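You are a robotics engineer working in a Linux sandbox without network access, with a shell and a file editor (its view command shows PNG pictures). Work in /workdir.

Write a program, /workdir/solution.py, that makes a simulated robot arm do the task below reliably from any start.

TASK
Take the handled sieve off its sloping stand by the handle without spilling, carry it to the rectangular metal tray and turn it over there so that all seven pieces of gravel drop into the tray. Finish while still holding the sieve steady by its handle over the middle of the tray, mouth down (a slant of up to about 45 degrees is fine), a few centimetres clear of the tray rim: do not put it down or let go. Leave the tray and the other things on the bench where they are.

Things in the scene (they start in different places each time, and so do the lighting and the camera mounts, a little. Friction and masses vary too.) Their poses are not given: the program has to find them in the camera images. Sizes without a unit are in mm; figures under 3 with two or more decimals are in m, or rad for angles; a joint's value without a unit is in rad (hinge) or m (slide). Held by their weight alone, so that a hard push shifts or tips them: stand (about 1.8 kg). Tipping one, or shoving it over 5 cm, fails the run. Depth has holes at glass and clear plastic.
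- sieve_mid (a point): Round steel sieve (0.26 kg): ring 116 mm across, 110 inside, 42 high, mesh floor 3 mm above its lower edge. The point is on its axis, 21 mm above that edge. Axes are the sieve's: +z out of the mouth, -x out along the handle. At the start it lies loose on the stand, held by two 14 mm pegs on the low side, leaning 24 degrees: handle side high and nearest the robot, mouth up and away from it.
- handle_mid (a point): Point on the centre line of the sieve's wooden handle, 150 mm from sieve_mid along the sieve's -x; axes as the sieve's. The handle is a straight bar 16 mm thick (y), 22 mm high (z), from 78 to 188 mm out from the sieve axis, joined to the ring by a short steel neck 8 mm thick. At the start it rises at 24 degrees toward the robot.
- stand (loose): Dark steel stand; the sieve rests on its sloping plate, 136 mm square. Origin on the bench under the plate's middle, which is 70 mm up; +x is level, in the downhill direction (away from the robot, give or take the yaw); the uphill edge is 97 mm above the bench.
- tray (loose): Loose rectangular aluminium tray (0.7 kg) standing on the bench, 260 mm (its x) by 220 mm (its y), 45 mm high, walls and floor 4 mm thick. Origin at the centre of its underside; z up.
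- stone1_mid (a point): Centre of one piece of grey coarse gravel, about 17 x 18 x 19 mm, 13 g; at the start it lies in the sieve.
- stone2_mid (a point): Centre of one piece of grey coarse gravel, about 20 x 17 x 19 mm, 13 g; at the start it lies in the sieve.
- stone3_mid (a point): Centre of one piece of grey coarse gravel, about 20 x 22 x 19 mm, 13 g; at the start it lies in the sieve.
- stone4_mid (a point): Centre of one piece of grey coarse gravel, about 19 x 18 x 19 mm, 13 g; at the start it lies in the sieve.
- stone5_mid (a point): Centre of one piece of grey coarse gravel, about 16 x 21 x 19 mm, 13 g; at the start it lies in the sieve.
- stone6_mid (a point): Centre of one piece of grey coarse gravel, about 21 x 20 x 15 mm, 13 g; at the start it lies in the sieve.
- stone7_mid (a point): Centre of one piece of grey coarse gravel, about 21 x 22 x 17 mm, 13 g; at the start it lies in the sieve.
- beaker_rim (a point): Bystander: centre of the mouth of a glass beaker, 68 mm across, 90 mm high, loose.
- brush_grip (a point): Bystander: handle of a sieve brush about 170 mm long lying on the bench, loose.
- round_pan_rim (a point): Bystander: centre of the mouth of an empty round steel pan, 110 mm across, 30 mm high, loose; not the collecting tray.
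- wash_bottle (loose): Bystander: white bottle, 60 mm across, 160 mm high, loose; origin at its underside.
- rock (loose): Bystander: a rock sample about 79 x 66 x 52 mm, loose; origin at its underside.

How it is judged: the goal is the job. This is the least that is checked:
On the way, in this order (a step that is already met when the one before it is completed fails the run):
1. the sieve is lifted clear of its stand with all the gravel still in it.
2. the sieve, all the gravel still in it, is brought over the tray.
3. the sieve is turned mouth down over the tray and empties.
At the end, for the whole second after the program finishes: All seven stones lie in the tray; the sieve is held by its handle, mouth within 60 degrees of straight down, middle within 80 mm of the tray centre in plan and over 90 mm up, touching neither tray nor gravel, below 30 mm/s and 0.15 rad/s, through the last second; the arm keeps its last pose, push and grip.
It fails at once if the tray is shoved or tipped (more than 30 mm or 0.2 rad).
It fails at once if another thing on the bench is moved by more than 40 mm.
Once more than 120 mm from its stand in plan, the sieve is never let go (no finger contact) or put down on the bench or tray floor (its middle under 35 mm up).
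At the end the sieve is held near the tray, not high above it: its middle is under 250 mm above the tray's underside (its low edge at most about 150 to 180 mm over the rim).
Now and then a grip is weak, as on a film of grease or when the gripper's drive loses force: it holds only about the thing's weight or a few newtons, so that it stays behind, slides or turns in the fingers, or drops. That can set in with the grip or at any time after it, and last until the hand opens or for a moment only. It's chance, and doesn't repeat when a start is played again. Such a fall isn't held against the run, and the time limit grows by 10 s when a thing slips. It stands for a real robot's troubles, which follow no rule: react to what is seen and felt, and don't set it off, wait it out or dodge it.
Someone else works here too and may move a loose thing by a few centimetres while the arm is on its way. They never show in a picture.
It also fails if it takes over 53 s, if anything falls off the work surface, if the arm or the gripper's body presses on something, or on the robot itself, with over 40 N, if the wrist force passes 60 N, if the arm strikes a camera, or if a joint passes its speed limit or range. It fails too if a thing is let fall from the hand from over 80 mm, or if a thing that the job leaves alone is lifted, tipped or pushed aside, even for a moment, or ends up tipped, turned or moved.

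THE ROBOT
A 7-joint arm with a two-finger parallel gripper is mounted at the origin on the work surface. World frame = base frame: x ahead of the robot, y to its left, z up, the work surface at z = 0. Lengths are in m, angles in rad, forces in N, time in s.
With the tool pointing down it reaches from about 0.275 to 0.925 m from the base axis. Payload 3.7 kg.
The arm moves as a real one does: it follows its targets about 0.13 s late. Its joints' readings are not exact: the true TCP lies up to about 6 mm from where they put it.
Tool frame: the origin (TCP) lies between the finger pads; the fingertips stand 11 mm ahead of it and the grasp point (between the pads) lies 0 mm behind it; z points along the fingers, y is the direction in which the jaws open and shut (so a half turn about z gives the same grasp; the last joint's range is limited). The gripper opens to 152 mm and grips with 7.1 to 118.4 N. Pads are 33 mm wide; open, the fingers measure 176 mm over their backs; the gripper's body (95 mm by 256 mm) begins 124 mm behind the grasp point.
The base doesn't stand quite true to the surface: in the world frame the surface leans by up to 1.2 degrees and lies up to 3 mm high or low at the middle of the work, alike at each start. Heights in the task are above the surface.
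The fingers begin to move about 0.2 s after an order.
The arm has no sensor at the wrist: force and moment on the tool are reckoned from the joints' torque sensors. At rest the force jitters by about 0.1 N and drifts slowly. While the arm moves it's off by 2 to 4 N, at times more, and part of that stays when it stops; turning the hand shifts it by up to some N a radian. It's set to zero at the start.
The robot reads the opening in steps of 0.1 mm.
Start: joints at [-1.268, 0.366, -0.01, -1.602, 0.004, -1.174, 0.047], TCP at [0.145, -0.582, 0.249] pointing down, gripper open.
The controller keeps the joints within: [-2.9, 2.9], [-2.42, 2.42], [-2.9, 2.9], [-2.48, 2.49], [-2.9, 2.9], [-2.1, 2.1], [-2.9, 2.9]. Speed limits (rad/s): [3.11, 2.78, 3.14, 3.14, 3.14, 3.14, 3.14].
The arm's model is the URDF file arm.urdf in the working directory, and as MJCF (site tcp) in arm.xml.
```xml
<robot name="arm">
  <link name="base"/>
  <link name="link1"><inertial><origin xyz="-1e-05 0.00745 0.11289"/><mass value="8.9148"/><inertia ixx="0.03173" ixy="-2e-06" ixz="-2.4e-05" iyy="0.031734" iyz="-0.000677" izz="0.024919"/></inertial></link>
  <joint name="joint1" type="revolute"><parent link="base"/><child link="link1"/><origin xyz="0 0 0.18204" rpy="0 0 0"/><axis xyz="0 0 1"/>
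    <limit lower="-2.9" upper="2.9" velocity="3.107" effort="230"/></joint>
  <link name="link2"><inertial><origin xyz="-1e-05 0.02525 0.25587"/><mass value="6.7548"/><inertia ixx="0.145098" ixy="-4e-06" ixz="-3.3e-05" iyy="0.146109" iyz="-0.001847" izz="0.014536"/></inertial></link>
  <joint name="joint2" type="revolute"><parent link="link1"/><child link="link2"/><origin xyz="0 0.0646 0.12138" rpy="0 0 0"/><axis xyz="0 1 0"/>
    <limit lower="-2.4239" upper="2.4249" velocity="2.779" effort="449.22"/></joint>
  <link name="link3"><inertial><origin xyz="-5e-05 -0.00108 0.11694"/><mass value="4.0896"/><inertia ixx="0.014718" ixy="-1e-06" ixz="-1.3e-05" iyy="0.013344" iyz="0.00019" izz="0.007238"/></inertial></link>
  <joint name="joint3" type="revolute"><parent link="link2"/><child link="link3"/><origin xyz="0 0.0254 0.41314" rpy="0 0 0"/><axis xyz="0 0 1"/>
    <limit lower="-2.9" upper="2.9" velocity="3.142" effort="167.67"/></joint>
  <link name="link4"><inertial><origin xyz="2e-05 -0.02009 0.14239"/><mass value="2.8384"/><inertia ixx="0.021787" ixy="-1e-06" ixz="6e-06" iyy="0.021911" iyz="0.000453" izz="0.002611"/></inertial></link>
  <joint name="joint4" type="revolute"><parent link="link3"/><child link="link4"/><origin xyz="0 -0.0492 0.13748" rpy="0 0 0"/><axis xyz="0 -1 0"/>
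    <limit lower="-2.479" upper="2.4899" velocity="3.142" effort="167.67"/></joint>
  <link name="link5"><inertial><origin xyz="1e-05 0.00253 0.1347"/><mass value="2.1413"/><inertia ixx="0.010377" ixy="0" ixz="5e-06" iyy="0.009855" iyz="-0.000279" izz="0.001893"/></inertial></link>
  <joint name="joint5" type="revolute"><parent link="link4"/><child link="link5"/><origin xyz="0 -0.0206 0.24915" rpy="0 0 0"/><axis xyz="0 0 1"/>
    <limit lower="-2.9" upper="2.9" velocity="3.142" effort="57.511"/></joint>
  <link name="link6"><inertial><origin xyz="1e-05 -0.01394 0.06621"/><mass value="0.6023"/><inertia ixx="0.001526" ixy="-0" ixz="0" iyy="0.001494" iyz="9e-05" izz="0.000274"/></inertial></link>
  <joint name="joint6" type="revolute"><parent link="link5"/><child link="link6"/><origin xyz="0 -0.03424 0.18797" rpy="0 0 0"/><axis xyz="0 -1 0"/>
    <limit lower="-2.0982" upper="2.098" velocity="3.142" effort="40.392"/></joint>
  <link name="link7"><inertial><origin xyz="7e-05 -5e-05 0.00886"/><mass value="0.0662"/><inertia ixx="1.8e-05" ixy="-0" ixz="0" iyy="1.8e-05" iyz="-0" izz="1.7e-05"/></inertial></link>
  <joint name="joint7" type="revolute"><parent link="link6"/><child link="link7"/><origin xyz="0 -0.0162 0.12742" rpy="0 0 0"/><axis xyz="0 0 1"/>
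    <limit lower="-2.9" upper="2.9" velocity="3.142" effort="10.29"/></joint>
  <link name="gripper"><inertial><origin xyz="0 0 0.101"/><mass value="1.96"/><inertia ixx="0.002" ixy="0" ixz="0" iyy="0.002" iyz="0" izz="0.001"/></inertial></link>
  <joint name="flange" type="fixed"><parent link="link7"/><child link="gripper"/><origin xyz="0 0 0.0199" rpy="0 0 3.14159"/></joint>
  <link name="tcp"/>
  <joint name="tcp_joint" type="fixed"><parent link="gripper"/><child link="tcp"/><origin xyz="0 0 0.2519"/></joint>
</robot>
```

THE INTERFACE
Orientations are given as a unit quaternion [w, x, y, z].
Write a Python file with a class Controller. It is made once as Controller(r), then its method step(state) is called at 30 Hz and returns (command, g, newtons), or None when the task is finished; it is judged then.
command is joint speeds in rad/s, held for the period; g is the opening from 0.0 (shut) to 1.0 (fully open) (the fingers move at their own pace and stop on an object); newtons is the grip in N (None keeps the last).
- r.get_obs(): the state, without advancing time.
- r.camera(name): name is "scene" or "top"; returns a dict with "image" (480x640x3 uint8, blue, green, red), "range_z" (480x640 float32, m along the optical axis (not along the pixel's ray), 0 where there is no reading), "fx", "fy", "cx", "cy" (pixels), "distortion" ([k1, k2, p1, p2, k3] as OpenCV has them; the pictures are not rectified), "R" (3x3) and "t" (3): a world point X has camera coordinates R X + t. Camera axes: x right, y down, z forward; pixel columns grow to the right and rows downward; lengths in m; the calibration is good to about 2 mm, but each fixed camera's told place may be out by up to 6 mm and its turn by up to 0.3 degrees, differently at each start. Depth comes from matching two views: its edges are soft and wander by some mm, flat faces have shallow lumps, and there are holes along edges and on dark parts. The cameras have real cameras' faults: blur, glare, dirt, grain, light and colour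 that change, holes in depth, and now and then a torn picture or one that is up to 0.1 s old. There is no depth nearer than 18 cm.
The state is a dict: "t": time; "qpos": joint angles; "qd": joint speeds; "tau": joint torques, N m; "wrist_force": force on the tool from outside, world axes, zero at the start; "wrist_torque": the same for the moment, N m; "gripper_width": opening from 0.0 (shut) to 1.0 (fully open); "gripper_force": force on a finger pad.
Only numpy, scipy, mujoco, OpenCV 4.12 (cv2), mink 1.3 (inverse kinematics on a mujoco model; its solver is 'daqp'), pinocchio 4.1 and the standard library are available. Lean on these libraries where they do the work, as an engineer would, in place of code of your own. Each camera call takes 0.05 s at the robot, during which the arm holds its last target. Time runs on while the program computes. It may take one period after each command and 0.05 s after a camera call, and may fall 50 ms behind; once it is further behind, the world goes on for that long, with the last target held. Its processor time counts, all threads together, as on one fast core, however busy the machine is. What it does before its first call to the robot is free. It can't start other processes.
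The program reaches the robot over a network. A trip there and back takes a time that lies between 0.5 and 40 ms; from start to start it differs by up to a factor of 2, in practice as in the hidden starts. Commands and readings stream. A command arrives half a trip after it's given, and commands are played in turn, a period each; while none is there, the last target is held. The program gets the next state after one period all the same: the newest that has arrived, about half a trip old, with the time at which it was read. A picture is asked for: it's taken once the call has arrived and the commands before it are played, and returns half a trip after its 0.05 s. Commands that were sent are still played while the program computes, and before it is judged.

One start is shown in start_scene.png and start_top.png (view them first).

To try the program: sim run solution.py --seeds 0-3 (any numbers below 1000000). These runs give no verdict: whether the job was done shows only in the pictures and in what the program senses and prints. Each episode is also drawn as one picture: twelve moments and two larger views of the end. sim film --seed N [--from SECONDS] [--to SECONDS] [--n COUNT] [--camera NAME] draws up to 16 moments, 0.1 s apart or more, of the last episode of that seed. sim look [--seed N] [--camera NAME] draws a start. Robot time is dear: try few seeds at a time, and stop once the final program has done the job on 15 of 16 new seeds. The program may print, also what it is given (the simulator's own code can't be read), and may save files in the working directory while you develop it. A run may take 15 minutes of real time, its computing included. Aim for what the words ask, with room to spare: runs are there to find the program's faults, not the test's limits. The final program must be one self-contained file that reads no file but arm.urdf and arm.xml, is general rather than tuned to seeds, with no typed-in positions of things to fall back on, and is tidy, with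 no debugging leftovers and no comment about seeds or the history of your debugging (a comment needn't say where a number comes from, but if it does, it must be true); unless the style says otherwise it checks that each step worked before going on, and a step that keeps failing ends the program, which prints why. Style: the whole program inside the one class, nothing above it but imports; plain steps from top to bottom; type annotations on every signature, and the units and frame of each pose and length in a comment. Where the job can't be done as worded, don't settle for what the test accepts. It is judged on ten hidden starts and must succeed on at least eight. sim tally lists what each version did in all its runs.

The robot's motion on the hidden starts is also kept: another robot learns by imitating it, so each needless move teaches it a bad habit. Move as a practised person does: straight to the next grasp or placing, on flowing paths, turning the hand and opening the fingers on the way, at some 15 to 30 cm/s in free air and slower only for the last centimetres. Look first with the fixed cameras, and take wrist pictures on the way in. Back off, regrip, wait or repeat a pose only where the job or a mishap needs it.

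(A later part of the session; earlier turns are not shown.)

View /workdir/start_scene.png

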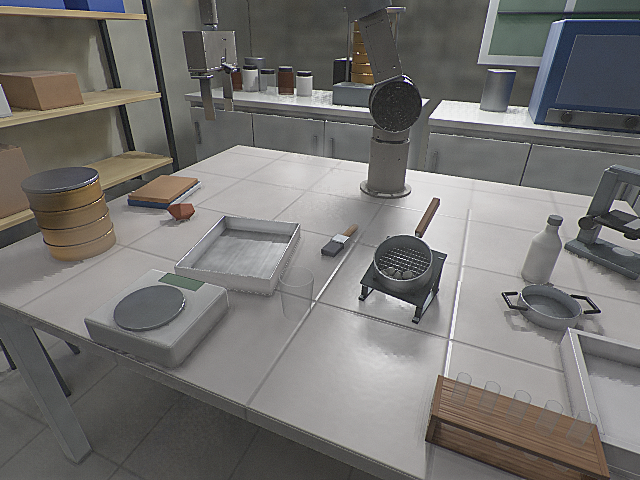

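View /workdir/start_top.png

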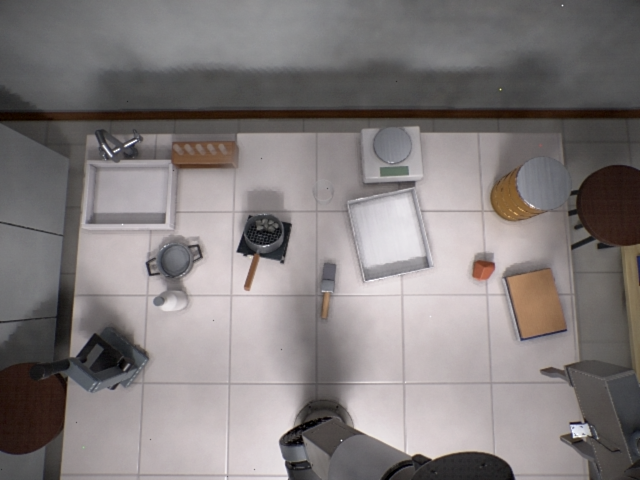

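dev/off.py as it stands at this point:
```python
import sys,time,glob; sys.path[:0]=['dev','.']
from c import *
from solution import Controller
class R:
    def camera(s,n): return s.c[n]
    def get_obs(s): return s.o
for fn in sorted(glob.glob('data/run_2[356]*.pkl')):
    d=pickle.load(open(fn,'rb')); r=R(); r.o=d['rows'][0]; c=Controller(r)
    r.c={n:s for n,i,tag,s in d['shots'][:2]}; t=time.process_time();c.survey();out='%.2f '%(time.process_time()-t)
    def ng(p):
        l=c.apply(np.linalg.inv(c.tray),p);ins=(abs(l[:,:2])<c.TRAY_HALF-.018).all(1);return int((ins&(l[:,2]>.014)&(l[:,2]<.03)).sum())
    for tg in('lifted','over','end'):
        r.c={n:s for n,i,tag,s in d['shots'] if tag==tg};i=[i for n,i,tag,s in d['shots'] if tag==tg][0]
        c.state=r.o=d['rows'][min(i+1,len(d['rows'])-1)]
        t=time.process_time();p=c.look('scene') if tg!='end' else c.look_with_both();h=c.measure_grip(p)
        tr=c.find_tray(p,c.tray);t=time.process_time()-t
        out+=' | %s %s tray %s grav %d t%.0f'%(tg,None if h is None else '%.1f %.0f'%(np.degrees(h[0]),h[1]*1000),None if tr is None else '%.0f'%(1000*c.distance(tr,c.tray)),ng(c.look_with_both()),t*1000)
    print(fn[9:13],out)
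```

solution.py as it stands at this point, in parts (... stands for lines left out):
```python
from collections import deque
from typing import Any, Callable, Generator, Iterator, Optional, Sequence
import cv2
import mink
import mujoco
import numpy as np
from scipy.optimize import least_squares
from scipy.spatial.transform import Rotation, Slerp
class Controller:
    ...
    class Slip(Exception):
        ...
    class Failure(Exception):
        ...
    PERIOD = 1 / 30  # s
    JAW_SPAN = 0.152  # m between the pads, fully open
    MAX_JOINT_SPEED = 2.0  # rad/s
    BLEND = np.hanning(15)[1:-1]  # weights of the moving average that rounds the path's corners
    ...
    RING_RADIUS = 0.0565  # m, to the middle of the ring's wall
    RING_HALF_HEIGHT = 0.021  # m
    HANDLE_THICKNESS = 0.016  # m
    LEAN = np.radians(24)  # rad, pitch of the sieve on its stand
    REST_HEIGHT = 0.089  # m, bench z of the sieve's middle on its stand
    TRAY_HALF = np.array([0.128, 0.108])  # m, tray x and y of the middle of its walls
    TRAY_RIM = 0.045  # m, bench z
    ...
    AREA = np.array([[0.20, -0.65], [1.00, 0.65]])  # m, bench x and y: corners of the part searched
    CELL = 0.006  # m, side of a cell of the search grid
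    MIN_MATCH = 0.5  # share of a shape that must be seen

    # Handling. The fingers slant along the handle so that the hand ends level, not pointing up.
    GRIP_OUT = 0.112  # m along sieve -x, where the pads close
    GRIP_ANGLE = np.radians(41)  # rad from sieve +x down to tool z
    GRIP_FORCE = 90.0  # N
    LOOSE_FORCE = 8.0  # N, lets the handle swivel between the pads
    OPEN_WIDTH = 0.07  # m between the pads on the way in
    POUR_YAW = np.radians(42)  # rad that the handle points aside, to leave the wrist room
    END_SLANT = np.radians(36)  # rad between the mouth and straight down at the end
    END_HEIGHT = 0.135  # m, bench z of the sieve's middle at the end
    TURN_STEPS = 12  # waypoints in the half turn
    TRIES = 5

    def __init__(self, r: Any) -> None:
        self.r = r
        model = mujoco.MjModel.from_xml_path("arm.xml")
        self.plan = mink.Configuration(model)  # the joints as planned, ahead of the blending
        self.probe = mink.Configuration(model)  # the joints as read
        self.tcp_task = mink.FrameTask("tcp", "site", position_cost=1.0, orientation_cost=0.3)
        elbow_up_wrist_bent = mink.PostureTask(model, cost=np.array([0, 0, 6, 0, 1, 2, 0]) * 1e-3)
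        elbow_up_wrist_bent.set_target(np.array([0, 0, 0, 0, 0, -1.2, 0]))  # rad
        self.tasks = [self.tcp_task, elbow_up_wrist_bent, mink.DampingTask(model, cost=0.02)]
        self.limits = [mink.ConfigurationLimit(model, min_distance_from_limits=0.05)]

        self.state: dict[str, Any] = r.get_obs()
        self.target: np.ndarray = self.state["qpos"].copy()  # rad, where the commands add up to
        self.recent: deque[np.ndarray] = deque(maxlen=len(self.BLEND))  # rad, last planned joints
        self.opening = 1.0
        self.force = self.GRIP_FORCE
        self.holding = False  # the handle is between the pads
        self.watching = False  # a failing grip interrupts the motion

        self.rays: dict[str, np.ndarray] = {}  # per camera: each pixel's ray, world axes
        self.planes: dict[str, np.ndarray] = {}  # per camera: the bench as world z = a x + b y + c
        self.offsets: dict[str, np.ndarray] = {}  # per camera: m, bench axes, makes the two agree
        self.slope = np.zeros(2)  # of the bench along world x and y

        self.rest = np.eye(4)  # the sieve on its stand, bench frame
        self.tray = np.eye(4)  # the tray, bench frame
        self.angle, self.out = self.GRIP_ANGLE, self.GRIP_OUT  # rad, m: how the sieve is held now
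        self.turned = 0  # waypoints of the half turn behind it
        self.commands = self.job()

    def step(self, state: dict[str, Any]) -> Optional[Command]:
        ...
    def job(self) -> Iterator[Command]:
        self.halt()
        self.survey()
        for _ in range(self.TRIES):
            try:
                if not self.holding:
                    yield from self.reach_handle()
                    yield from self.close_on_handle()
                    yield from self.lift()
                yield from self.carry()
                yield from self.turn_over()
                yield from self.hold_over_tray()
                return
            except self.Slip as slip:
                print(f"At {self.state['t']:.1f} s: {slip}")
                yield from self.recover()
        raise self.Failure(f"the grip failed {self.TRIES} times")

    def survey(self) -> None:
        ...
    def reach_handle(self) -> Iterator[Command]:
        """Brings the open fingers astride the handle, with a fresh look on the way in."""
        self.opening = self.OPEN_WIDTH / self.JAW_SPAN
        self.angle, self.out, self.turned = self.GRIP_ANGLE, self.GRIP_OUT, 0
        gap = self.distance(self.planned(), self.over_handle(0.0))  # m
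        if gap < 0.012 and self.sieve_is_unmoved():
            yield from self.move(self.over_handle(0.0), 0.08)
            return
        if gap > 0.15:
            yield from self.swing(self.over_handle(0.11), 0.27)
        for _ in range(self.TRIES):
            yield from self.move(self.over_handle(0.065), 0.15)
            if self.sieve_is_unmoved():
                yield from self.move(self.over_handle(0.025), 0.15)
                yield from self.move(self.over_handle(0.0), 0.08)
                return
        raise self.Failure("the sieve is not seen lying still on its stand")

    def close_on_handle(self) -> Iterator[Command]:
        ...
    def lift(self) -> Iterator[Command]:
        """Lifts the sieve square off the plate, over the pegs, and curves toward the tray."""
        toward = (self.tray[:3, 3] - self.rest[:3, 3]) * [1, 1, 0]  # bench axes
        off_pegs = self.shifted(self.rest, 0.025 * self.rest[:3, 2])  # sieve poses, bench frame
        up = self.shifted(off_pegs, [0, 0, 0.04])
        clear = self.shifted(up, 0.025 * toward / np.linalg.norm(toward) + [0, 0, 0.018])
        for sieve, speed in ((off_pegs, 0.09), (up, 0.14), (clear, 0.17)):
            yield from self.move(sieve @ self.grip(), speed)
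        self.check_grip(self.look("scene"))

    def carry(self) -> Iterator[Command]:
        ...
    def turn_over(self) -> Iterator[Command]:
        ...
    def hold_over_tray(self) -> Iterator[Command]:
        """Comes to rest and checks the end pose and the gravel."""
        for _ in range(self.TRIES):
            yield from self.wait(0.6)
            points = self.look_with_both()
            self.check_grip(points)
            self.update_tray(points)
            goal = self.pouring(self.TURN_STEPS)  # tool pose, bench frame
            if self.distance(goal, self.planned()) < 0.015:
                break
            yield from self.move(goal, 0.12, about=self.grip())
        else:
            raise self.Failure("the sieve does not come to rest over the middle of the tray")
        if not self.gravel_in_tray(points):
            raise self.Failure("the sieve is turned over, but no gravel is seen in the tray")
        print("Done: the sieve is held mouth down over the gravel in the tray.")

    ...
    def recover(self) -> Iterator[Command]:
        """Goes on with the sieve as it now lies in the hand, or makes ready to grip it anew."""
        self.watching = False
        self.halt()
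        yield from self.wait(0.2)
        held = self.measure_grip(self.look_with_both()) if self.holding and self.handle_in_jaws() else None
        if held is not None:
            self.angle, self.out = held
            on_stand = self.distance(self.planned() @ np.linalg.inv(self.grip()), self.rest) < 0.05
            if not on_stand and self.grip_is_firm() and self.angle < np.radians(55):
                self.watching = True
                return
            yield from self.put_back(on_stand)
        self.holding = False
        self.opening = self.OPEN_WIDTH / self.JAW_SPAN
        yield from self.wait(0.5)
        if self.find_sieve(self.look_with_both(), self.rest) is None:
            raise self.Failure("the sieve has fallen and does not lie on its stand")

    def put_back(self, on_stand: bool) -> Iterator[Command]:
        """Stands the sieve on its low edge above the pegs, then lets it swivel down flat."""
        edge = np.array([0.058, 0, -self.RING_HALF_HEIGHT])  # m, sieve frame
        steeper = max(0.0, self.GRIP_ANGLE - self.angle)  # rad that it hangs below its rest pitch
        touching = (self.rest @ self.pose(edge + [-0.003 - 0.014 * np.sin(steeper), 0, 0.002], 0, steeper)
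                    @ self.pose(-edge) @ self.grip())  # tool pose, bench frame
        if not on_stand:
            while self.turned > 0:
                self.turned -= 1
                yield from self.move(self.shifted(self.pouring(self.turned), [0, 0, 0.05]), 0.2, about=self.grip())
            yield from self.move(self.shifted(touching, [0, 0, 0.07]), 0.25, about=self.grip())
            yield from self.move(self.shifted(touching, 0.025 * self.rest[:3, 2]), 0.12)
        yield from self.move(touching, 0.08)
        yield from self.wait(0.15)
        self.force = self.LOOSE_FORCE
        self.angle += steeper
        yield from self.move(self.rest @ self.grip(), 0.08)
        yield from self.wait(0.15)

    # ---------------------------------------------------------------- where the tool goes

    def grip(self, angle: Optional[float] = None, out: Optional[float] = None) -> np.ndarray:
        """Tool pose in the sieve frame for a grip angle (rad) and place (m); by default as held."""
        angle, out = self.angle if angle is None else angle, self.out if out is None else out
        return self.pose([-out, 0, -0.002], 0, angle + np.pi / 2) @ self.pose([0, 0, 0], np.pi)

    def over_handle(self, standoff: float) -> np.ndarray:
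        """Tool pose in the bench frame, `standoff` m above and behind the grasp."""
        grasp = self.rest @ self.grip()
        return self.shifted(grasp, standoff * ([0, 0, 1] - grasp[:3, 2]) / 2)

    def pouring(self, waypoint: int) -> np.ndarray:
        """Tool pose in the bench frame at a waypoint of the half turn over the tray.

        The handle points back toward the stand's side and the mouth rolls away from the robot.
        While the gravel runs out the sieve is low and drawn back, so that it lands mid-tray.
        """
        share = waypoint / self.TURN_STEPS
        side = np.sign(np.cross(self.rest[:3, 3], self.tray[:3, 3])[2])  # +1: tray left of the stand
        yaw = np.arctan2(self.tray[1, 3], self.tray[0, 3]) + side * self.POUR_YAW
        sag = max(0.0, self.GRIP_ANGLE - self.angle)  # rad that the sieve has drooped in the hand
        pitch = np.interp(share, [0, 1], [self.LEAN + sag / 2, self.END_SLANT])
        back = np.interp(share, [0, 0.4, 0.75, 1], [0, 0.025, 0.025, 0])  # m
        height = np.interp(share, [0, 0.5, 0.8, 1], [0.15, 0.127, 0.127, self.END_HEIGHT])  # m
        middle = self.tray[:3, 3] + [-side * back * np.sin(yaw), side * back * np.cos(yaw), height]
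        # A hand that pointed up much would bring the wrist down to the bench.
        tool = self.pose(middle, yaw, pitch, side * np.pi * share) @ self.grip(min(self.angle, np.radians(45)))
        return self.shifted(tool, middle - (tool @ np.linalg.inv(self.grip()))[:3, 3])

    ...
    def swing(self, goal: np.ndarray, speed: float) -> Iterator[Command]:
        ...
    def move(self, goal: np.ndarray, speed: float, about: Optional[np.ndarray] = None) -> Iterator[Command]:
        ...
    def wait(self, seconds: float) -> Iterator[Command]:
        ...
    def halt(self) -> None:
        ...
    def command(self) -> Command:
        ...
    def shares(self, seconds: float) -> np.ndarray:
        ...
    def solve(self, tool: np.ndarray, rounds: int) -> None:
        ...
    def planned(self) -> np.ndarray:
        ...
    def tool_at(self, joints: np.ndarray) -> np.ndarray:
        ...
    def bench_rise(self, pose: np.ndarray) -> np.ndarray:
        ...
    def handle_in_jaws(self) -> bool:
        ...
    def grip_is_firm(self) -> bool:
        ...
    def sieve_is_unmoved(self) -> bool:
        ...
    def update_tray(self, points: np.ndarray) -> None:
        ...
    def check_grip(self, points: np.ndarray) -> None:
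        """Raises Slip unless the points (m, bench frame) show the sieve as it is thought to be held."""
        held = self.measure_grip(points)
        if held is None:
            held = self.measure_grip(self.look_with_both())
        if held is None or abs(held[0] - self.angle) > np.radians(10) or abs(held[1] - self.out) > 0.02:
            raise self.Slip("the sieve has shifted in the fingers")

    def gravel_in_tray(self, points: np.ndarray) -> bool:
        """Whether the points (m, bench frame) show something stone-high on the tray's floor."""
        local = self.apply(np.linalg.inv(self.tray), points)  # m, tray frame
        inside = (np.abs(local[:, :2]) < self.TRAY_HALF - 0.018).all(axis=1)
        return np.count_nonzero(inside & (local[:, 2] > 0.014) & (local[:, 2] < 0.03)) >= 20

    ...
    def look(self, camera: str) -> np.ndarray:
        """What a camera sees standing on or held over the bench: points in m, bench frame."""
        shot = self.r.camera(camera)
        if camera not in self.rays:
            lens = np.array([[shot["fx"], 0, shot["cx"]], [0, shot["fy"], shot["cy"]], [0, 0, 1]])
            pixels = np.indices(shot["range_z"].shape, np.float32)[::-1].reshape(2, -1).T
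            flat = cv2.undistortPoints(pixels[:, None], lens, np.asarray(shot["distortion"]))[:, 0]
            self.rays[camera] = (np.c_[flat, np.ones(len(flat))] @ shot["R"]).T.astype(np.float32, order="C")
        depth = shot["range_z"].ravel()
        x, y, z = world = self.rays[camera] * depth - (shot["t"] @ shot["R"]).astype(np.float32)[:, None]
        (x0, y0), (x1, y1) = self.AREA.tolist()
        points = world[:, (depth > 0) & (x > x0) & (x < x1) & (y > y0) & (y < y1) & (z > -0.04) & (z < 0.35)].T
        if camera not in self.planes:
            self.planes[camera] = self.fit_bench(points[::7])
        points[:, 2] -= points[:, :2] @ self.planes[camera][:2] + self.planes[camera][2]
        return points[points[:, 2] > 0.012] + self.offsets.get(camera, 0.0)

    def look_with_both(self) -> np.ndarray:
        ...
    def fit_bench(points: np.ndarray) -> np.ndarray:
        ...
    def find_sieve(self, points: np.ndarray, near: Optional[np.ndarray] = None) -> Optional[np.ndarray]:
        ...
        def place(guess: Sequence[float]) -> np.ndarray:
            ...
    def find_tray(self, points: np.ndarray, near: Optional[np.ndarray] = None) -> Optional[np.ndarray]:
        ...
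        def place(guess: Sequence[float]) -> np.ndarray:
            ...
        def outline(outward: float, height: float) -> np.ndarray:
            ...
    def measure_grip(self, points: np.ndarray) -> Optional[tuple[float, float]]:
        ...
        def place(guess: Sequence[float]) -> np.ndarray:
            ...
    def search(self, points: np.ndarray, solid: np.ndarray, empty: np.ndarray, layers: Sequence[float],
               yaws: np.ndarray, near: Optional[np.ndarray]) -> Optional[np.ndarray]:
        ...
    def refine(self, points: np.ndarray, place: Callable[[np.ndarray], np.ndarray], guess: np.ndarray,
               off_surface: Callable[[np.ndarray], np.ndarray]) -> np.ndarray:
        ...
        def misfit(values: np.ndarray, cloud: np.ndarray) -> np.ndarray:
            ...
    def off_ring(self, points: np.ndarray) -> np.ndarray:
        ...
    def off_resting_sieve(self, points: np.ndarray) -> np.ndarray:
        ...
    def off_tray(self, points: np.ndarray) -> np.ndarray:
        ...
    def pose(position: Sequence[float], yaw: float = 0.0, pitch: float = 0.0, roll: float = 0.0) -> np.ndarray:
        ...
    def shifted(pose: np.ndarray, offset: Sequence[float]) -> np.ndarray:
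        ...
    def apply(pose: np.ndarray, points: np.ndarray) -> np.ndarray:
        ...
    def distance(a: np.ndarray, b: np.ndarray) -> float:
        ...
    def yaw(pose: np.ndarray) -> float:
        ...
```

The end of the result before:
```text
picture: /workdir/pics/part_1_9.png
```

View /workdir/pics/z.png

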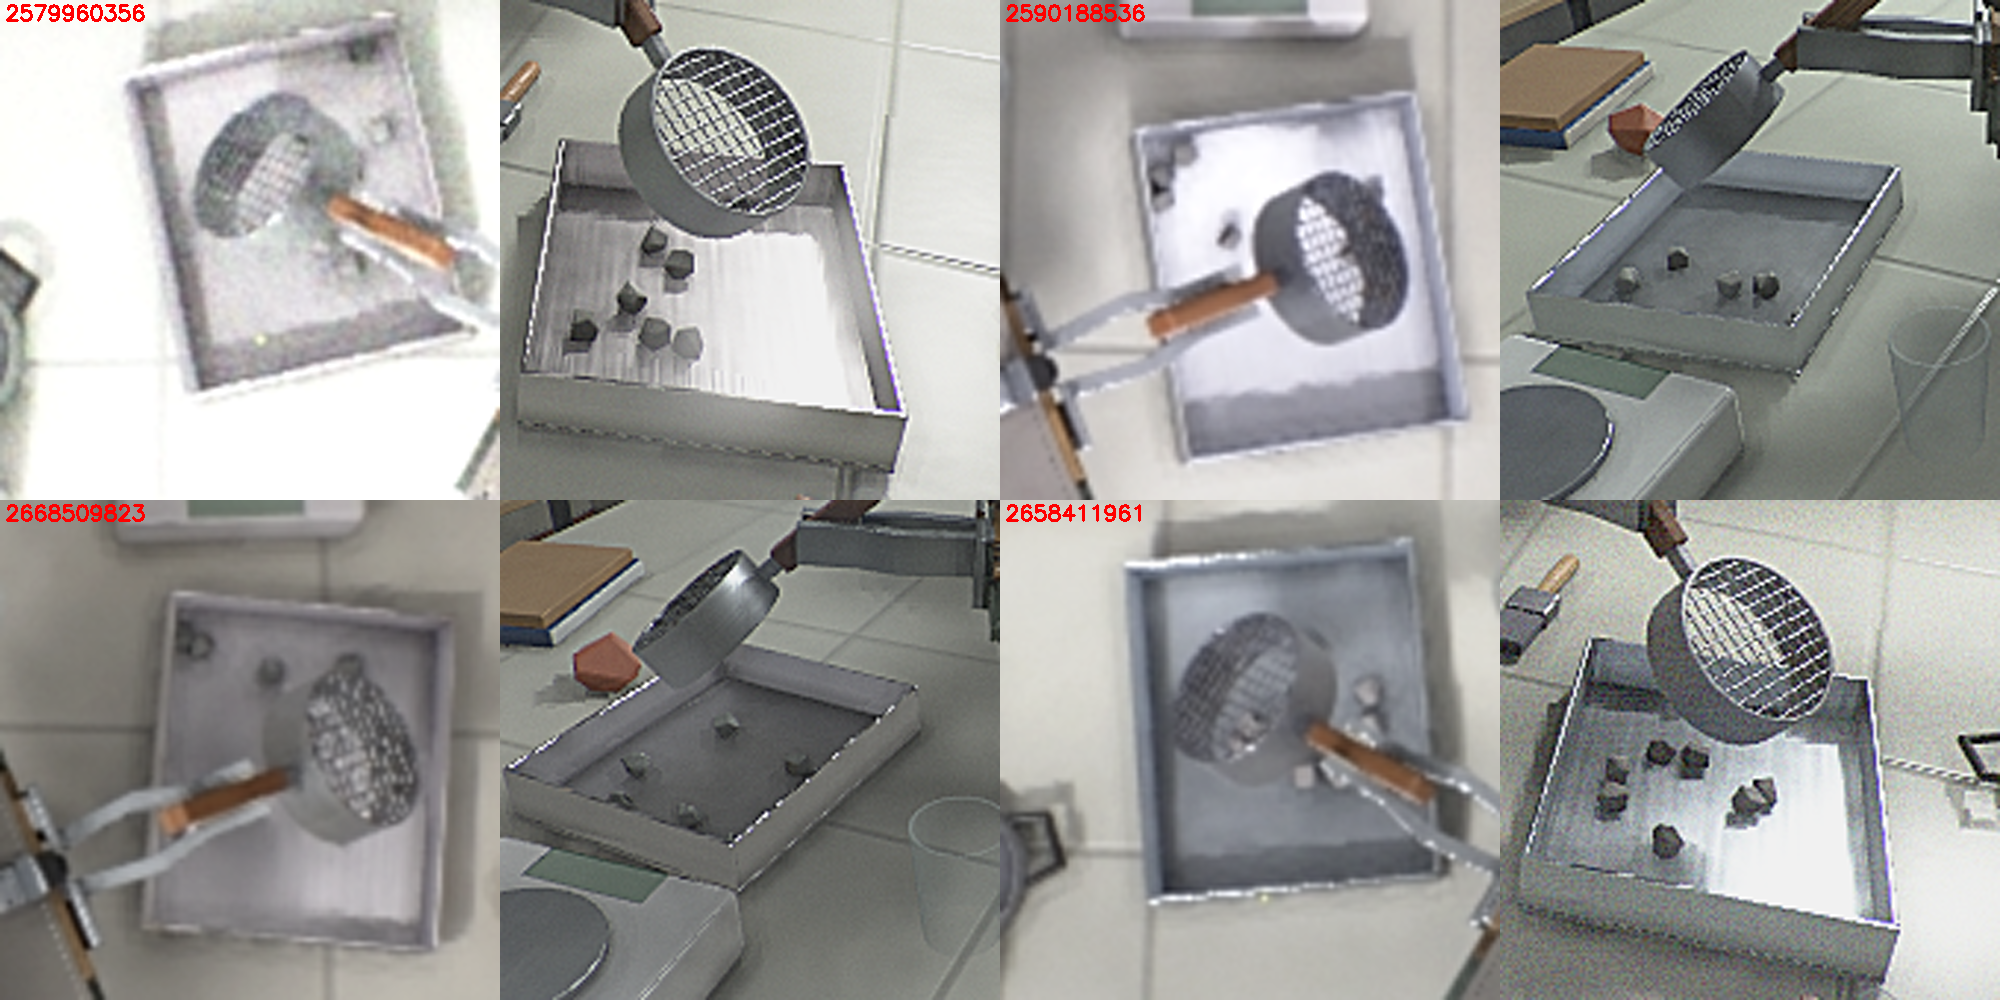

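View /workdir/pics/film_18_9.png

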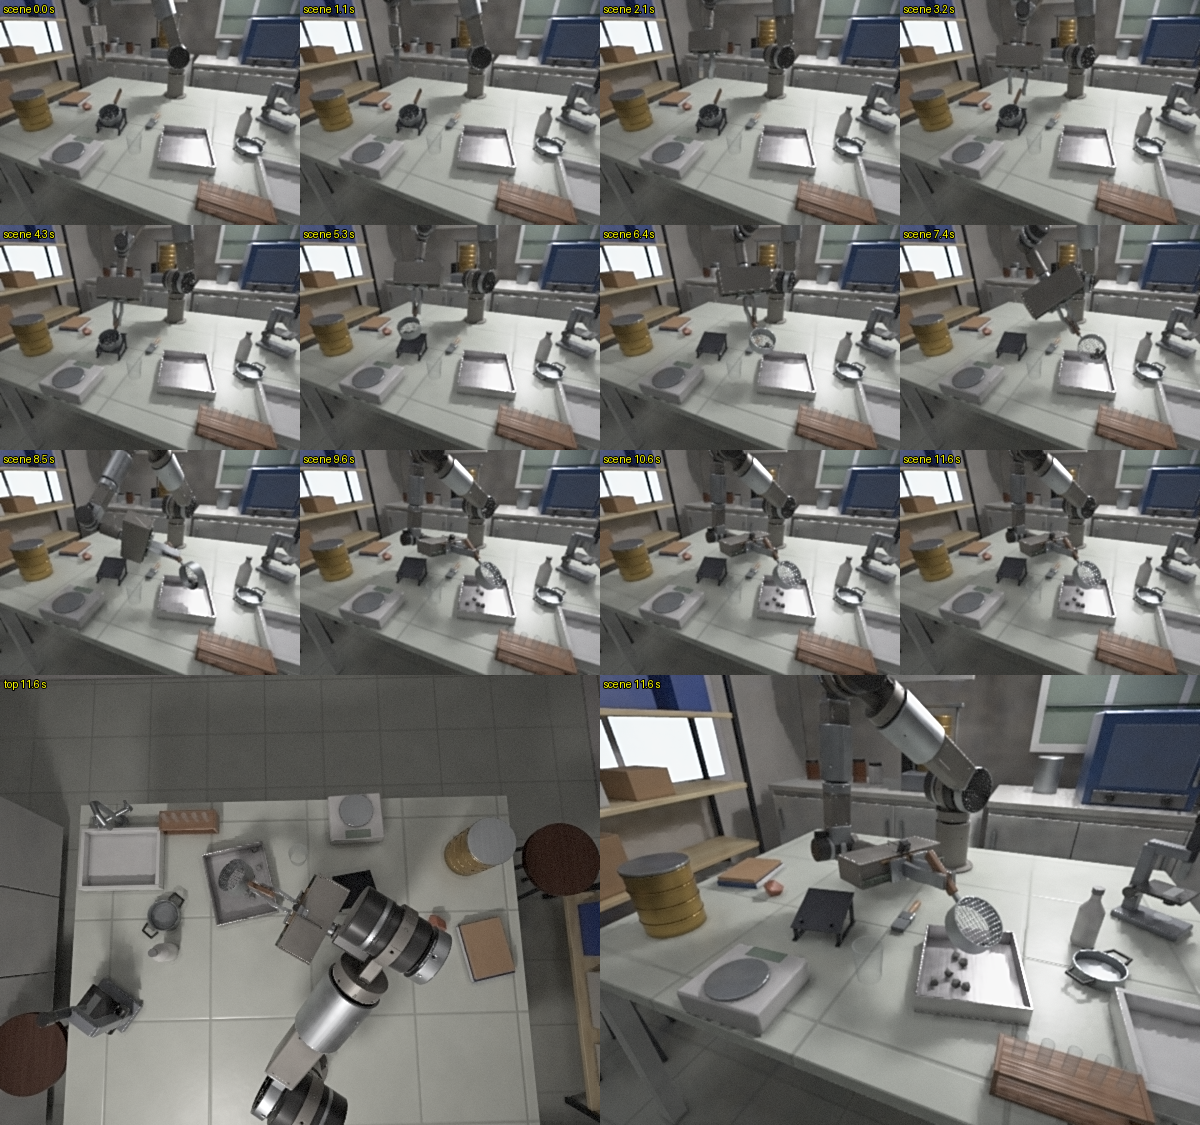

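```bash
cd /workdir; python3 - <<'E'
s=open('solution.py').read()
def rep(a,b):
    global s
    assert s.count(a)==1,(s.count(a),a)
    s=s.replace(a,b)
rep('''                    yield from self.close_on_handle()
                    yield from self.lift()
''','''                    yield from self.close_on_handle()
                if not self.lifted:
                    yield from self.lift()
''')
rep("        self.watching = False  # a failing","        self.lifted = False  # the sieve has been seen clear of its stand\n        self.watching = False  # a failing")
rep('''            yield from self.move(sieve @ self.grip(), speed)
        self.check_grip(self.look("scene"))
''','''            if self.held_sieve()[2, 3] < sieve[2, 3]:
                yield from self.move(sieve @ self.grip(), speed)
        self.check_grip(self.look("scene"))
        self.lifted = True
''')
rep('''        self.angle, self.out, self.turned = self.GRIP_ANGLE, self.GRIP_OUT, 0
''','''        self.angle, self.out = self.GRIP_ANGLE, self.GRIP_OUT
        self.lifted, self.turned = False, 0
''')
a=s.index("        if held is not None:\n            self.angle");b=s.index("        self.holding = False\n        self.opening")
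s=s[:a]+'''        if held is not None:
            shifted = self.grip_differs(held)
            if shifted:
                self.angle, self.out = held
            usable = self.angle < np.radians(52) if self.lifted else not shifted
            if usable and self.grip_is_firm():
                self.watching = True
                if self.lifted and self.turned == 0:
                    yield from self.rise_to(self.CARRY_HEIGHT)
                return
            yield from self.put_back()
'''+s[b:]
rep("def put_back(self, on_stand: bool)","def put_back(self)")
rep('''        if not on_stand:
            while''','''        if self.lifted:
            yield from self.rise_to(self.CARRY_HEIGHT + 0.03)
            while''')
rep('''    # ---------------------------------------------------------------- where the tool goes
''','''    def rise_to(self, height: float) -> Iterator[Command]:
        """Goes straight up until the sieve's middle is at least at a bench z (m)."""
        yield from self.move(self.shifted(self.planned(), [0, 0, max(0.0, height - self.held_sieve()[2, 3])]), 0.15)

    # ---------------------------------------------------------------- where the tool goes
''')
rep('''    def over_handle(''','''    def held_sieve(self) -> np.ndarray:
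        """The planned pose of the held sieve, bench frame."""
        return self.planned() @ np.linalg.inv(self.grip())

    def over_handle(''')
rep("    END_SLANT =","    CARRY_HEIGHT = 0.15  # m, bench z of the sieve's middle as it comes over the tray\n    END_SLANT =")
rep("[0.15, 0.127, 0.127, self.END_HEIGHT]","[self.CARRY_HEIGHT, 0.127, 0.127, self.END_HEIGHT]")
rep('''        middle = self.tray[:3, 3] + [-side * back * np.sin(yaw), side * back * np.cos(yaw), height]
''','''        middle = self.apply(self.pose(self.tray[:3, 3], yaw), np.array([0.6 * back, side * back, height]))
''')
rep('''        if held is None or abs(held[0] - self.angle) > np.radians(10) or abs(held[1] - self.out) > 0.02:
            raise self.Slip("the sieve has shifted in the fingers")
''','''        if held is None or self.grip_differs(held):
            raise self.Slip("the sieve has shifted in the fingers")

    def grip_differs(self, held: tuple[float, float]) -> bool:
        """Whether a measured grip (rad, m) is further from the assumed one than the cameras err."""
        return abs(held[0] - self.angle) > np.radians(9) or abs(held[1] - self.out) > 0.02
''')
rep('''            points = self.look_with_both()
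            self.check_grip(points)
''','''            scene = self.look("scene")
            points = np.vstack([scene, self.look("top")])
            self.check_grip(points)
''')
rep("self.gravel_in_tray(points)","self.gravel_in_tray(scene)")
rep("self.TRAY_HALF - 0.018","self.TRAY_HALF - 0.03")
rep("inside & (local[:, 2] > 0.014) & (local[:, 2] < 0.03)) >= 20","inside & (local[:, 2] < 0.028)) >= 8")
open('solution.py','w').write(s)
E
sed -i 's/ng(c.look_with_both())/ng(c.look("scene"))/; s/c.TRAY_HALF-.018/c.TRAY_HALF-.03/; s/&(l\[:,2\]>.014)&(l\[:,2\]<.03)/\&(l[:,2]<.028)/' dev/off.py; OMP_NUM_THREADS=1 python3 dev/off.py | grep -o 'grav [0-9]*' | paste - - -
cat > dev/kin.py <<'E'
import sys; sys.path[:0]=['dev','.']
import numpy as np, itertools
from solution import Controller
np.set_printoptions(precision=2,suppress=True,linewidth=170)
q0=np.array([-1.268, 0.366, -0.01, -1.602, 0.004, -1.174, 0.047])
class R:
    def get_obs(s): return dict(qpos=q0,t=0.)
class C(Controller):
    def survey(s): s.rest,s.tray=s.R0,s.T0
    def look(s,n): return np.zeros((1,3))
    def sieve_is_unmoved(s): return True
    def handle_in_jaws(s): return True
    def grip_is_firm(s): return True
    def check_grip(s,p):
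        if s.turned==0 and s.A is not None: s.angle=np.radians(s.A)
    def update_tray(s,p): pass
    def gravel_in_tray(s,p): return True
box=np.array(list(itertools.product(np.linspace(-.0475,.0475,3),np.linspace(-.128,.128,9),np.linspace(-.25,-.124,4)))+[(-.1,0,-.11)])
import io,contextlib
def run(sx,sy,yaw,tx,ty,A=None):
    c=C(R());c.R0=c.pose([sx,sy,.089],np.radians(yaw),c.LEAN);c.T0=c.pose([tx,ty,0]);c.A=A
    Q=[];V=[];low=[];st=[];W=[];sl=[];P=[]
    with contextlib.redirect_stdout(io.StringIO()) as o:
      while True:
        out=c.step(dict(t=0,qpos=c.target))
        if out is None:break
        Q.append(c.target);V.append(out[0]);T=c.tool_at(c.target);b=c.apply(T,box);w=c.probe.data.xpos[6].copy();P.append(T[:3,3])
        low.append(b[:,2].min());W.append(w[2])
        l=c.apply(np.linalg.inv(c.pose([sx,sy,0],np.radians(yaw))),np.vstack([b,w]));dd=np.linalg.norm(np.maximum(np.c_[abs(l[:,:2])-.07,l[:,2]-.1],0),axis=1);dd[-1]-=.08;st.append(dd.min())
    Q=np.array(Q);S=c.held_sieve();v=np.linalg.norm(np.diff(P,axis=0),axis=1)*30
    print((sx,sy,yaw,tx,ty,A),o.getvalue()[:8],'T%.1f'%(len(Q)/30),'vq %.2f'%abs(np.array(V)).max(),'vtcp %.2f'%v.max(),'q4 %.2f q6 %.2f..%.2f q57 %.2f q3 %.2f'%(Q[:,3].min(),Q[:,5].min(),Q[:,5].max(),abs(Q[:,[4,6]]).max(),abs(Q[:,2]).max()),'body %.3f wrist %.3f stand %.3f'%(min(low),min(W),min(st)),'slant %.0f'%np.degrees(np.arccos(-S[2,2])))
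for sd in (1,-1):
    for (sx,sy),yaw in itertools.product([(.54,.17),(.68,.29),(.55,.29)],(-22,22)):
        run(sx,sy*sd,yaw,*[(.54,-.18*sd),(.66,-.29*sd)][yaw>0])
    for A in (25,5,-15,51): run(.6,.22*sd,0,.6,-.23*sd,A)
E
OMP_NUM_THREADS=1 python3 dev/kin.py
```

```text
grav 51	grav 44	grav 217
grav 68	grav 71	grav 268
grav 33	grav 39	grav 341
grav 52	grav 44	grav 120
grav 66	grav 58	grav 245
grav 69	grav 64	grav 247
grav 17	grav 44	grav 310
grav 55	grav 79	grav 410
grav 81	grav 71	grav 167
grav 34	grav 43	grav 42
(0.54, 0.17, -22, 0.54, -0.18, None) Done: th T9.8 vq 0.83 vtcp 0.31 q4 -2.43 q6 -1.60..-0.57 q57 1.86 q3 0.05 body 0.076 wrist 0.166 stand 0.000 slant 36
(0.54, 0.17, 22, 0.66, -0.29, None) Done: th T9.9 vq 1.40 vtcp 0.31 q4 -2.43 q6 -1.61..-0.21 q57 1.70 q3 0.09 body 0.076 wrist 0.163 stand -0.017 slant 36
(0.68, 0.29, -22, 0.54, -0.18, None) Done: th T11.0 vq 0.83 vtcp 0.31 q4 -2.43 q6 -1.60..-0.69 q57 1.72 q3 0.05 body 0.076 wrist 0.166 stand 0.081 slant 36
(0.68, 0.29, 22, 0.66, -0.29, None) Done: th T11.0 vq 0.97 vtcp 0.29 q4 -2.20 q6 -1.61..-0.28 q57 1.70 q3 0.09 body 0.076 wrist 0.163 stand 0.020 slant 36
(0.55, 0.29, -22, 0.54, -0.18, None) Done: th T10.7 vq 0.83 vtcp 0.29 q4 -2.43 q6 -1.60..-0.70 q57 1.88 q3 0.05 body 0.076 wrist 0.166 stand 0.013 slant 36
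(0.55, 0.29, 22, 0.66, -0.29, None) Done: th T10.9 vq 0.93 vtcp 0.30 q4 -2.38 q6 -1.61..-0.19 q57 1.70 q3 0.09 body 0.076 wrist 0.163 stand -0.009 slant 36
(0.6, 0.22, 0, 0.6, -0.23, 25) Done: th T10.3 vq 0.99 vtcp 0.28 q4 -2.38 q6 -1.37..-0.33 q57 1.85 q3 0.04 body 0.113 wrist 0.276 stand 0.083 slant 36
(0.6, 0.22, 0, 0.6, -0.23, 5) Done: th T10.3 vq 1.02 vtcp 0.28 q4 -2.35 q6 -1.17..-0.33 q57 2.15 q3 0.04 body 0.160 wrist 0.403 stand 0.156 slant 36
(0.6, 0.22, 0, 0.6, -0.23, -15) Done: th T10.3 vq 2.00 vtcp 0.28 q4 -2.43 q6 -1.17..-0.33 q57 2.42 q3 0.58 body 0.186 wrist 0.452 stand 0.172 slant 36
(0.6, 0.22, 0, 0.6, -0.23, 51) Done: th T10.3 vq 0.93 vtcp 0.28 q4 -2.32 q6 -1.67..-0.33 q57 1.58 q3 0.08 body 0.073 wrist 0.146 stand -0.013 slant 42
(0.54, -0.17, -22, 0.54, 0.18, None) Done: th T8.6 vq 2.00 vtcp 0.28 q4 -2.43 q6 -1.69..-0.17 q57 1.46 q3 0.34 body 0.076 wrist 0.164 stand 0.001 slant 36
(0.54, -0.17, 22, 0.66, 0.29, None) Done: th T8.7 vq 0.92 vtcp 0.27 q4 -2.17 q6 -1.70..-0.65 q57 1.62 q3 0.05 body 0.076 wrist 0.168 stand -0.012 slant 36
(0.68, -0.29, -22, 0.54, 0.18, None) Done: th T9.1 vq 1.29 vtcp 0.26 q4 -2.21 q6 -1.69..-0.29 q57 1.48 q3 0.05 body 0.076 wrist 0.164 stand 0.076 slant 36
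(0.68, -0.29, 22, 0.66, 0.29, None) Done: th T9.2 vq 0.92 vtcp 0.26 q4 -1.99 q6 -1.70..-0.77 q57 1.62 q3 0.04 body 0.076 wrist 0.168 stand 0.026 slant 36
(0.55, -0.29, -22, 0.54, 0.18, None) Done: th T8.6 vq 1.30 vtcp 0.28 q4 -2.32 q6 -1.69..-0.24 q57 1.48 q3 0.05 body 0.076 wrist 0.164 stand 0.009 slant 36
(0.55, -0.29, 22, 0.66, 0.29, None) Done: th T8.8 vq 1.06 vtcp 0.26 q4 -2.00 q6 -1.70..-0.77 q57 1.69 q3 0.04 body 0.076 wrist 0.168 stand -0.001 slant 36
(0.6, -0.22, 0, 0.6, 0.23, 25) Done: th T8.7 vq 0.90 vtcp 0.28 q4 -2.19 q6 -1.43..-0.41 q57 1.63 q3 0.05 body 0.113 wrist 0.282 stand 0.083 slant 36
(0.6, -0.22, 0, 0.6, 0.23, 5) Done: th T8.7 vq 1.01 vtcp 0.28 q4 -2.19 q6 -1.17..-0.41 q57 1.90 q3 0.05 body 0.160 wrist 0.417 stand 0.156 slant 36
(0.6, -0.22, 0, 0.6, 0.23, -15) Done: th T8.8 vq 1.79 vtcp 0.28 q4 -2.30 q6 -1.17..-0.41 q57 2.16 q3 0.04 body 0.185 wrist 0.468 stand 0.172 slant 36
(0.6, -0.22, 0, 0.6, 0.23, 51) Done: th T8.7 vq 0.94 vtcp 0.28 q4 -2.19 q6 -1.75..-0.41 q57 1.52 q3 0.05 body 0.073 wrist 0.147 stand -0.018 slant 42
```

```bash
cd /workdir; python3 - <<'E'
s=open('solution.py').read()
def rep(a,b):
    global s
    assert s.count(a)==1,(s.count(a),a)
    s=s.replace(a,b)
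rep("    POUR_YAW = np.radians(42)  # rad that the handle points aside, to leave the wrist room\n","    WRIST_BACK = 0.486  # m in plan from the sieve's middle to the wrist, with the hand level\n    WRIST_OUT = 0.41  # m in plan from the base axis, as near as the wrist comes with ease\n")
rep("END_SLANT = np.radians(36)","END_SLANT = np.radians(39)")
rep("END_HEIGHT = 0.135","END_HEIGHT = 0.14")
rep('''        yaw = np.arctan2(self.tray[1, 3], self.tray[0, 3]) + side * self.POUR_YAW
''','''        far = np.linalg.norm(self.tray[:2, 3])  # m from the base axis
        aside = np.arccos(min(0.9, (far ** 2 + self.WRIST_BACK ** 2 - self.WRIST_OUT ** 2) / (2 * far * self.WRIST_BACK)))
        yaw = np.arctan2(self.tray[1, 3], self.tray[0, 3]) + side * aside
''')
rep("np.interp(share, [0, 1], [self.LEAN + sag / 2, self.END_SLANT])","np.interp(share, [0, 0.6, 1], [self.LEAN + sag / 2, np.radians(43), self.END_SLANT])")
rep('''        The handle points back toward the stand's side and the mouth rolls away from the robot.
''','''        The handle points aside, toward the stand's side, to leave the wrist room, and is kept
        steep so that the gripper's body passes high. The mouth rolls away from the robot.
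''')
rep('''        local = self.apply(np.linalg.inv(self.tray), points)  # m, tray frame
        inside = (np.abs(local[:, :2]) < self.TRAY_HALF - 0.03).all(axis=1)
        return np.count_nonzero(inside & (local[:, 2] < 0.028)) >= 8
''','''        low = self.apply(np.linalg.inv(self.tray), points[points[:, 2] < 0.028])  # m, tray frame
        eye = self.apply(np.linalg.inv(self.tray), self.eyes["scene"])
        # Depth smears behind the near walls, so the line of sight must clear them too.
        at_rim = low + (eye - low) * (self.TRAY_RIM - low[:, 2:]) / (eye[2] - low[:, 2:])
        inside = (np.maximum(np.abs(low[:, :2]), np.abs(at_rim[:, :2])) < self.TRAY_HALF - 0.022).all(axis=1)
        return np.count_nonzero(inside) >= 20
''')
rep("Whether the points (m, bench frame) show something stone-high","Whether the scene camera's points (m, bench frame) show things stone-high")
rep("        self.planes: dict","        self.eyes: dict[str, np.ndarray] = {}  # per camera: its place, m, world frame\n        self.planes: dict")
rep('''order="C")
''','''order="C")
            self.eyes[camera] = -(shot["t"] @ shot["R"]).astype(np.float32)
''')
rep('''depth - (shot["t"] @ shot["R"]).astype(np.float32)[:, None]''','''depth + self.eyes[camera][:, None]''')
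open('solution.py','w').write(s)
open('/tmp/sol2.py','w').write(s.replace("np.count_nonzero(inside) >= 20","np.count_nonzero(inside)"))
E
sed 's/from solution/sys.path.append("\/tmp");from sol2/; s/ng(c.look("scene"))/c.gravel_in_tray(c.look("scene"))/' dev/off.py > dev/off2.py;  OMP_NUM_THREADS=1 python3 dev/off2.py | grep -o 'grav [0-9]*' | paste - - -; OMP_NUM_THREADS=1 python3 dev/kin.py
```

```text
grav 0	grav 11	grav 148
grav 0	grav 5	grav 237
grav 0	grav 2	grav 315
grav 0	grav 3	grav 91
grav 0	grav 11	grav 136
grav 0	grav 13	grav 186
grav 0	grav 5	grav 226
grav 0	grav 13	grav 350
grav 0	grav 8	grav 53
grav 0	grav 0	grav 0
(0.54, 0.17, -22, 0.54, -0.18, None) Done: th T9.8 vq 1.04 vtcp 0.31 q4 -2.39 q6 -1.55..-0.57 q57 1.86 q3 0.05 body 0.114 wrist 0.201 stand 0.044 slant 39
(0.54, 0.17, 22, 0.66, -0.29, None) Done: th T9.9 vq 1.12 vtcp 0.31 q4 -2.43 q6 -1.59..-0.21 q57 1.94 q3 0.11 body 0.114 wrist 0.201 stand 0.034 slant 39
(0.68, 0.29, -22, 0.54, -0.18, None) Done: th T11.0 vq 1.04 vtcp 0.31 q4 -2.39 q6 -1.55..-0.69 q57 1.75 q3 0.05 body 0.114 wrist 0.201 stand 0.114 slant 39
(0.68, 0.29, 22, 0.66, -0.29, None) Done: th T11.0 vq 0.98 vtcp 0.29 q4 -2.38 q6 -1.59..-0.28 q57 1.94 q3 0.11 body 0.114 wrist 0.201 stand 0.111 slant 39
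(0.55, 0.29, -22, 0.54, -0.18, None) Done: th T10.7 vq 1.04 vtcp 0.29 q4 -2.39 q6 -1.55..-0.70 q57 1.88 q3 0.05 body 0.114 wrist 0.201 stand 0.052 slant 39
(0.55, 0.29, 22, 0.66, -0.29, None) Done: th T10.9 vq 0.98 vtcp 0.30 q4 -2.38 q6 -1.59..-0.19 q57 1.94 q3 0.11 body 0.114 wrist 0.201 stand 0.057 slant 39
(0.6, 0.22, 0, 0.6, -0.23, 25) Done: th T10.3 vq 1.15 vtcp 0.28 q4 -2.43 q6 -1.31..-0.33 q57 1.82 q3 0.04 body 0.145 wrist 0.308 stand 0.128 slant 39
(0.6, 0.22, 0, 0.6, -0.23, 5) Done: th T10.3 vq 1.10 vtcp 0.28 q4 -2.37 q6 -1.17..-0.33 q57 2.14 q3 0.04 body 0.180 wrist 0.429 stand 0.172 slant 39
(0.6, 0.22, 0, 0.6, -0.23, -15) Done: th T10.3 vq 2.00 vtcp 0.28 q4 -2.43 q6 -1.17..-0.33 q57 2.43 q3 0.65 body 0.187 wrist 0.454 stand 0.172 slant 39
(0.6, 0.22, 0, 0.6, -0.23, 51) Done: th T10.3 vq 0.99 vtcp 0.28 q4 -2.38 q6 -1.63..-0.33 q57 1.65 q3 0.08 body 0.112 wrist 0.182 stand 0.043 slant 45
(0.54, -0.17, -22, 0.54, 0.18, None) Done: th T8.6 vq 2.00 vtcp 0.28 q4 -2.43 q6 -1.64..-0.17 q57 1.51 q3 0.34 body 0.114 wrist 0.199 stand 0.044 slant 39
(0.54, -0.17, 22, 0.66, 0.29, None) Done: th T8.7 vq 0.97 vtcp 0.27 q4 -2.18 q6 -1.56..-0.65 q57 1.78 q3 0.05 body 0.114 wrist 0.199 stand 0.023 slant 39
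(0.68, -0.29, -22, 0.54, 0.18, None) Done: th T9.1 vq 1.36 vtcp 0.26 q4 -2.18 q6 -1.64..-0.29 q57 1.52 q3 0.06 body 0.114 wrist 0.199 stand 0.112 slant 39
(0.68, -0.29, 22, 0.66, 0.29, None) Done: th T9.2 vq 0.97 vtcp 0.26 q4 -2.18 q6 -1.56..-0.71 q57 1.78 q3 0.05 body 0.114 wrist 0.199 stand 0.100 slant 39
(0.55, -0.29, -22, 0.54, 0.18, None) Done: th T8.6 vq 1.38 vtcp 0.28 q4 -2.32 q6 -1.64..-0.24 q57 1.52 q3 0.05 body 0.114 wrist 0.199 stand 0.050 slant 39
(0.55, -0.29, 22, 0.66, 0.29, None) Done: th T8.8 vq 1.06 vtcp 0.26 q4 -2.18 q6 -1.56..-0.70 q57 1.78 q3 0.05 body 0.114 wrist 0.199 stand 0.065 slant 39
(0.6, -0.22, 0, 0.6, 0.23, 25) Done: th T8.7 vq 1.04 vtcp 0.28 q4 -2.20 q6 -1.34..-0.41 q57 1.59 q3 0.05 body 0.145 wrist 0.313 stand 0.128 slant 39
(0.6, -0.22, 0, 0.6, 0.23, 5) Done: th T8.7 vq 1.08 vtcp 0.28 q4 -2.19 q6 -1.17..-0.41 q57 1.88 q3 0.04 body 0.180 wrist 0.445 stand 0.172 slant 39
(0.6, -0.22, 0, 0.6, 0.23, -15) Done: th T8.8 vq 1.99 vtcp 0.28 q4 -2.32 q6 -1.17..-0.41 q57 2.16 q3 0.04 body 0.187 wrist 0.470 stand 0.172 slant 39
(0.6, -0.22, 0, 0.6, 0.23, 51) Done: th T8.7 vq 0.99 vtcp 0.28 q4 -2.19 q6 -1.65..-0.41 q57 1.56 q3 0.05 body 0.112 wrist 0.179 stand 0.036 slant 45
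```

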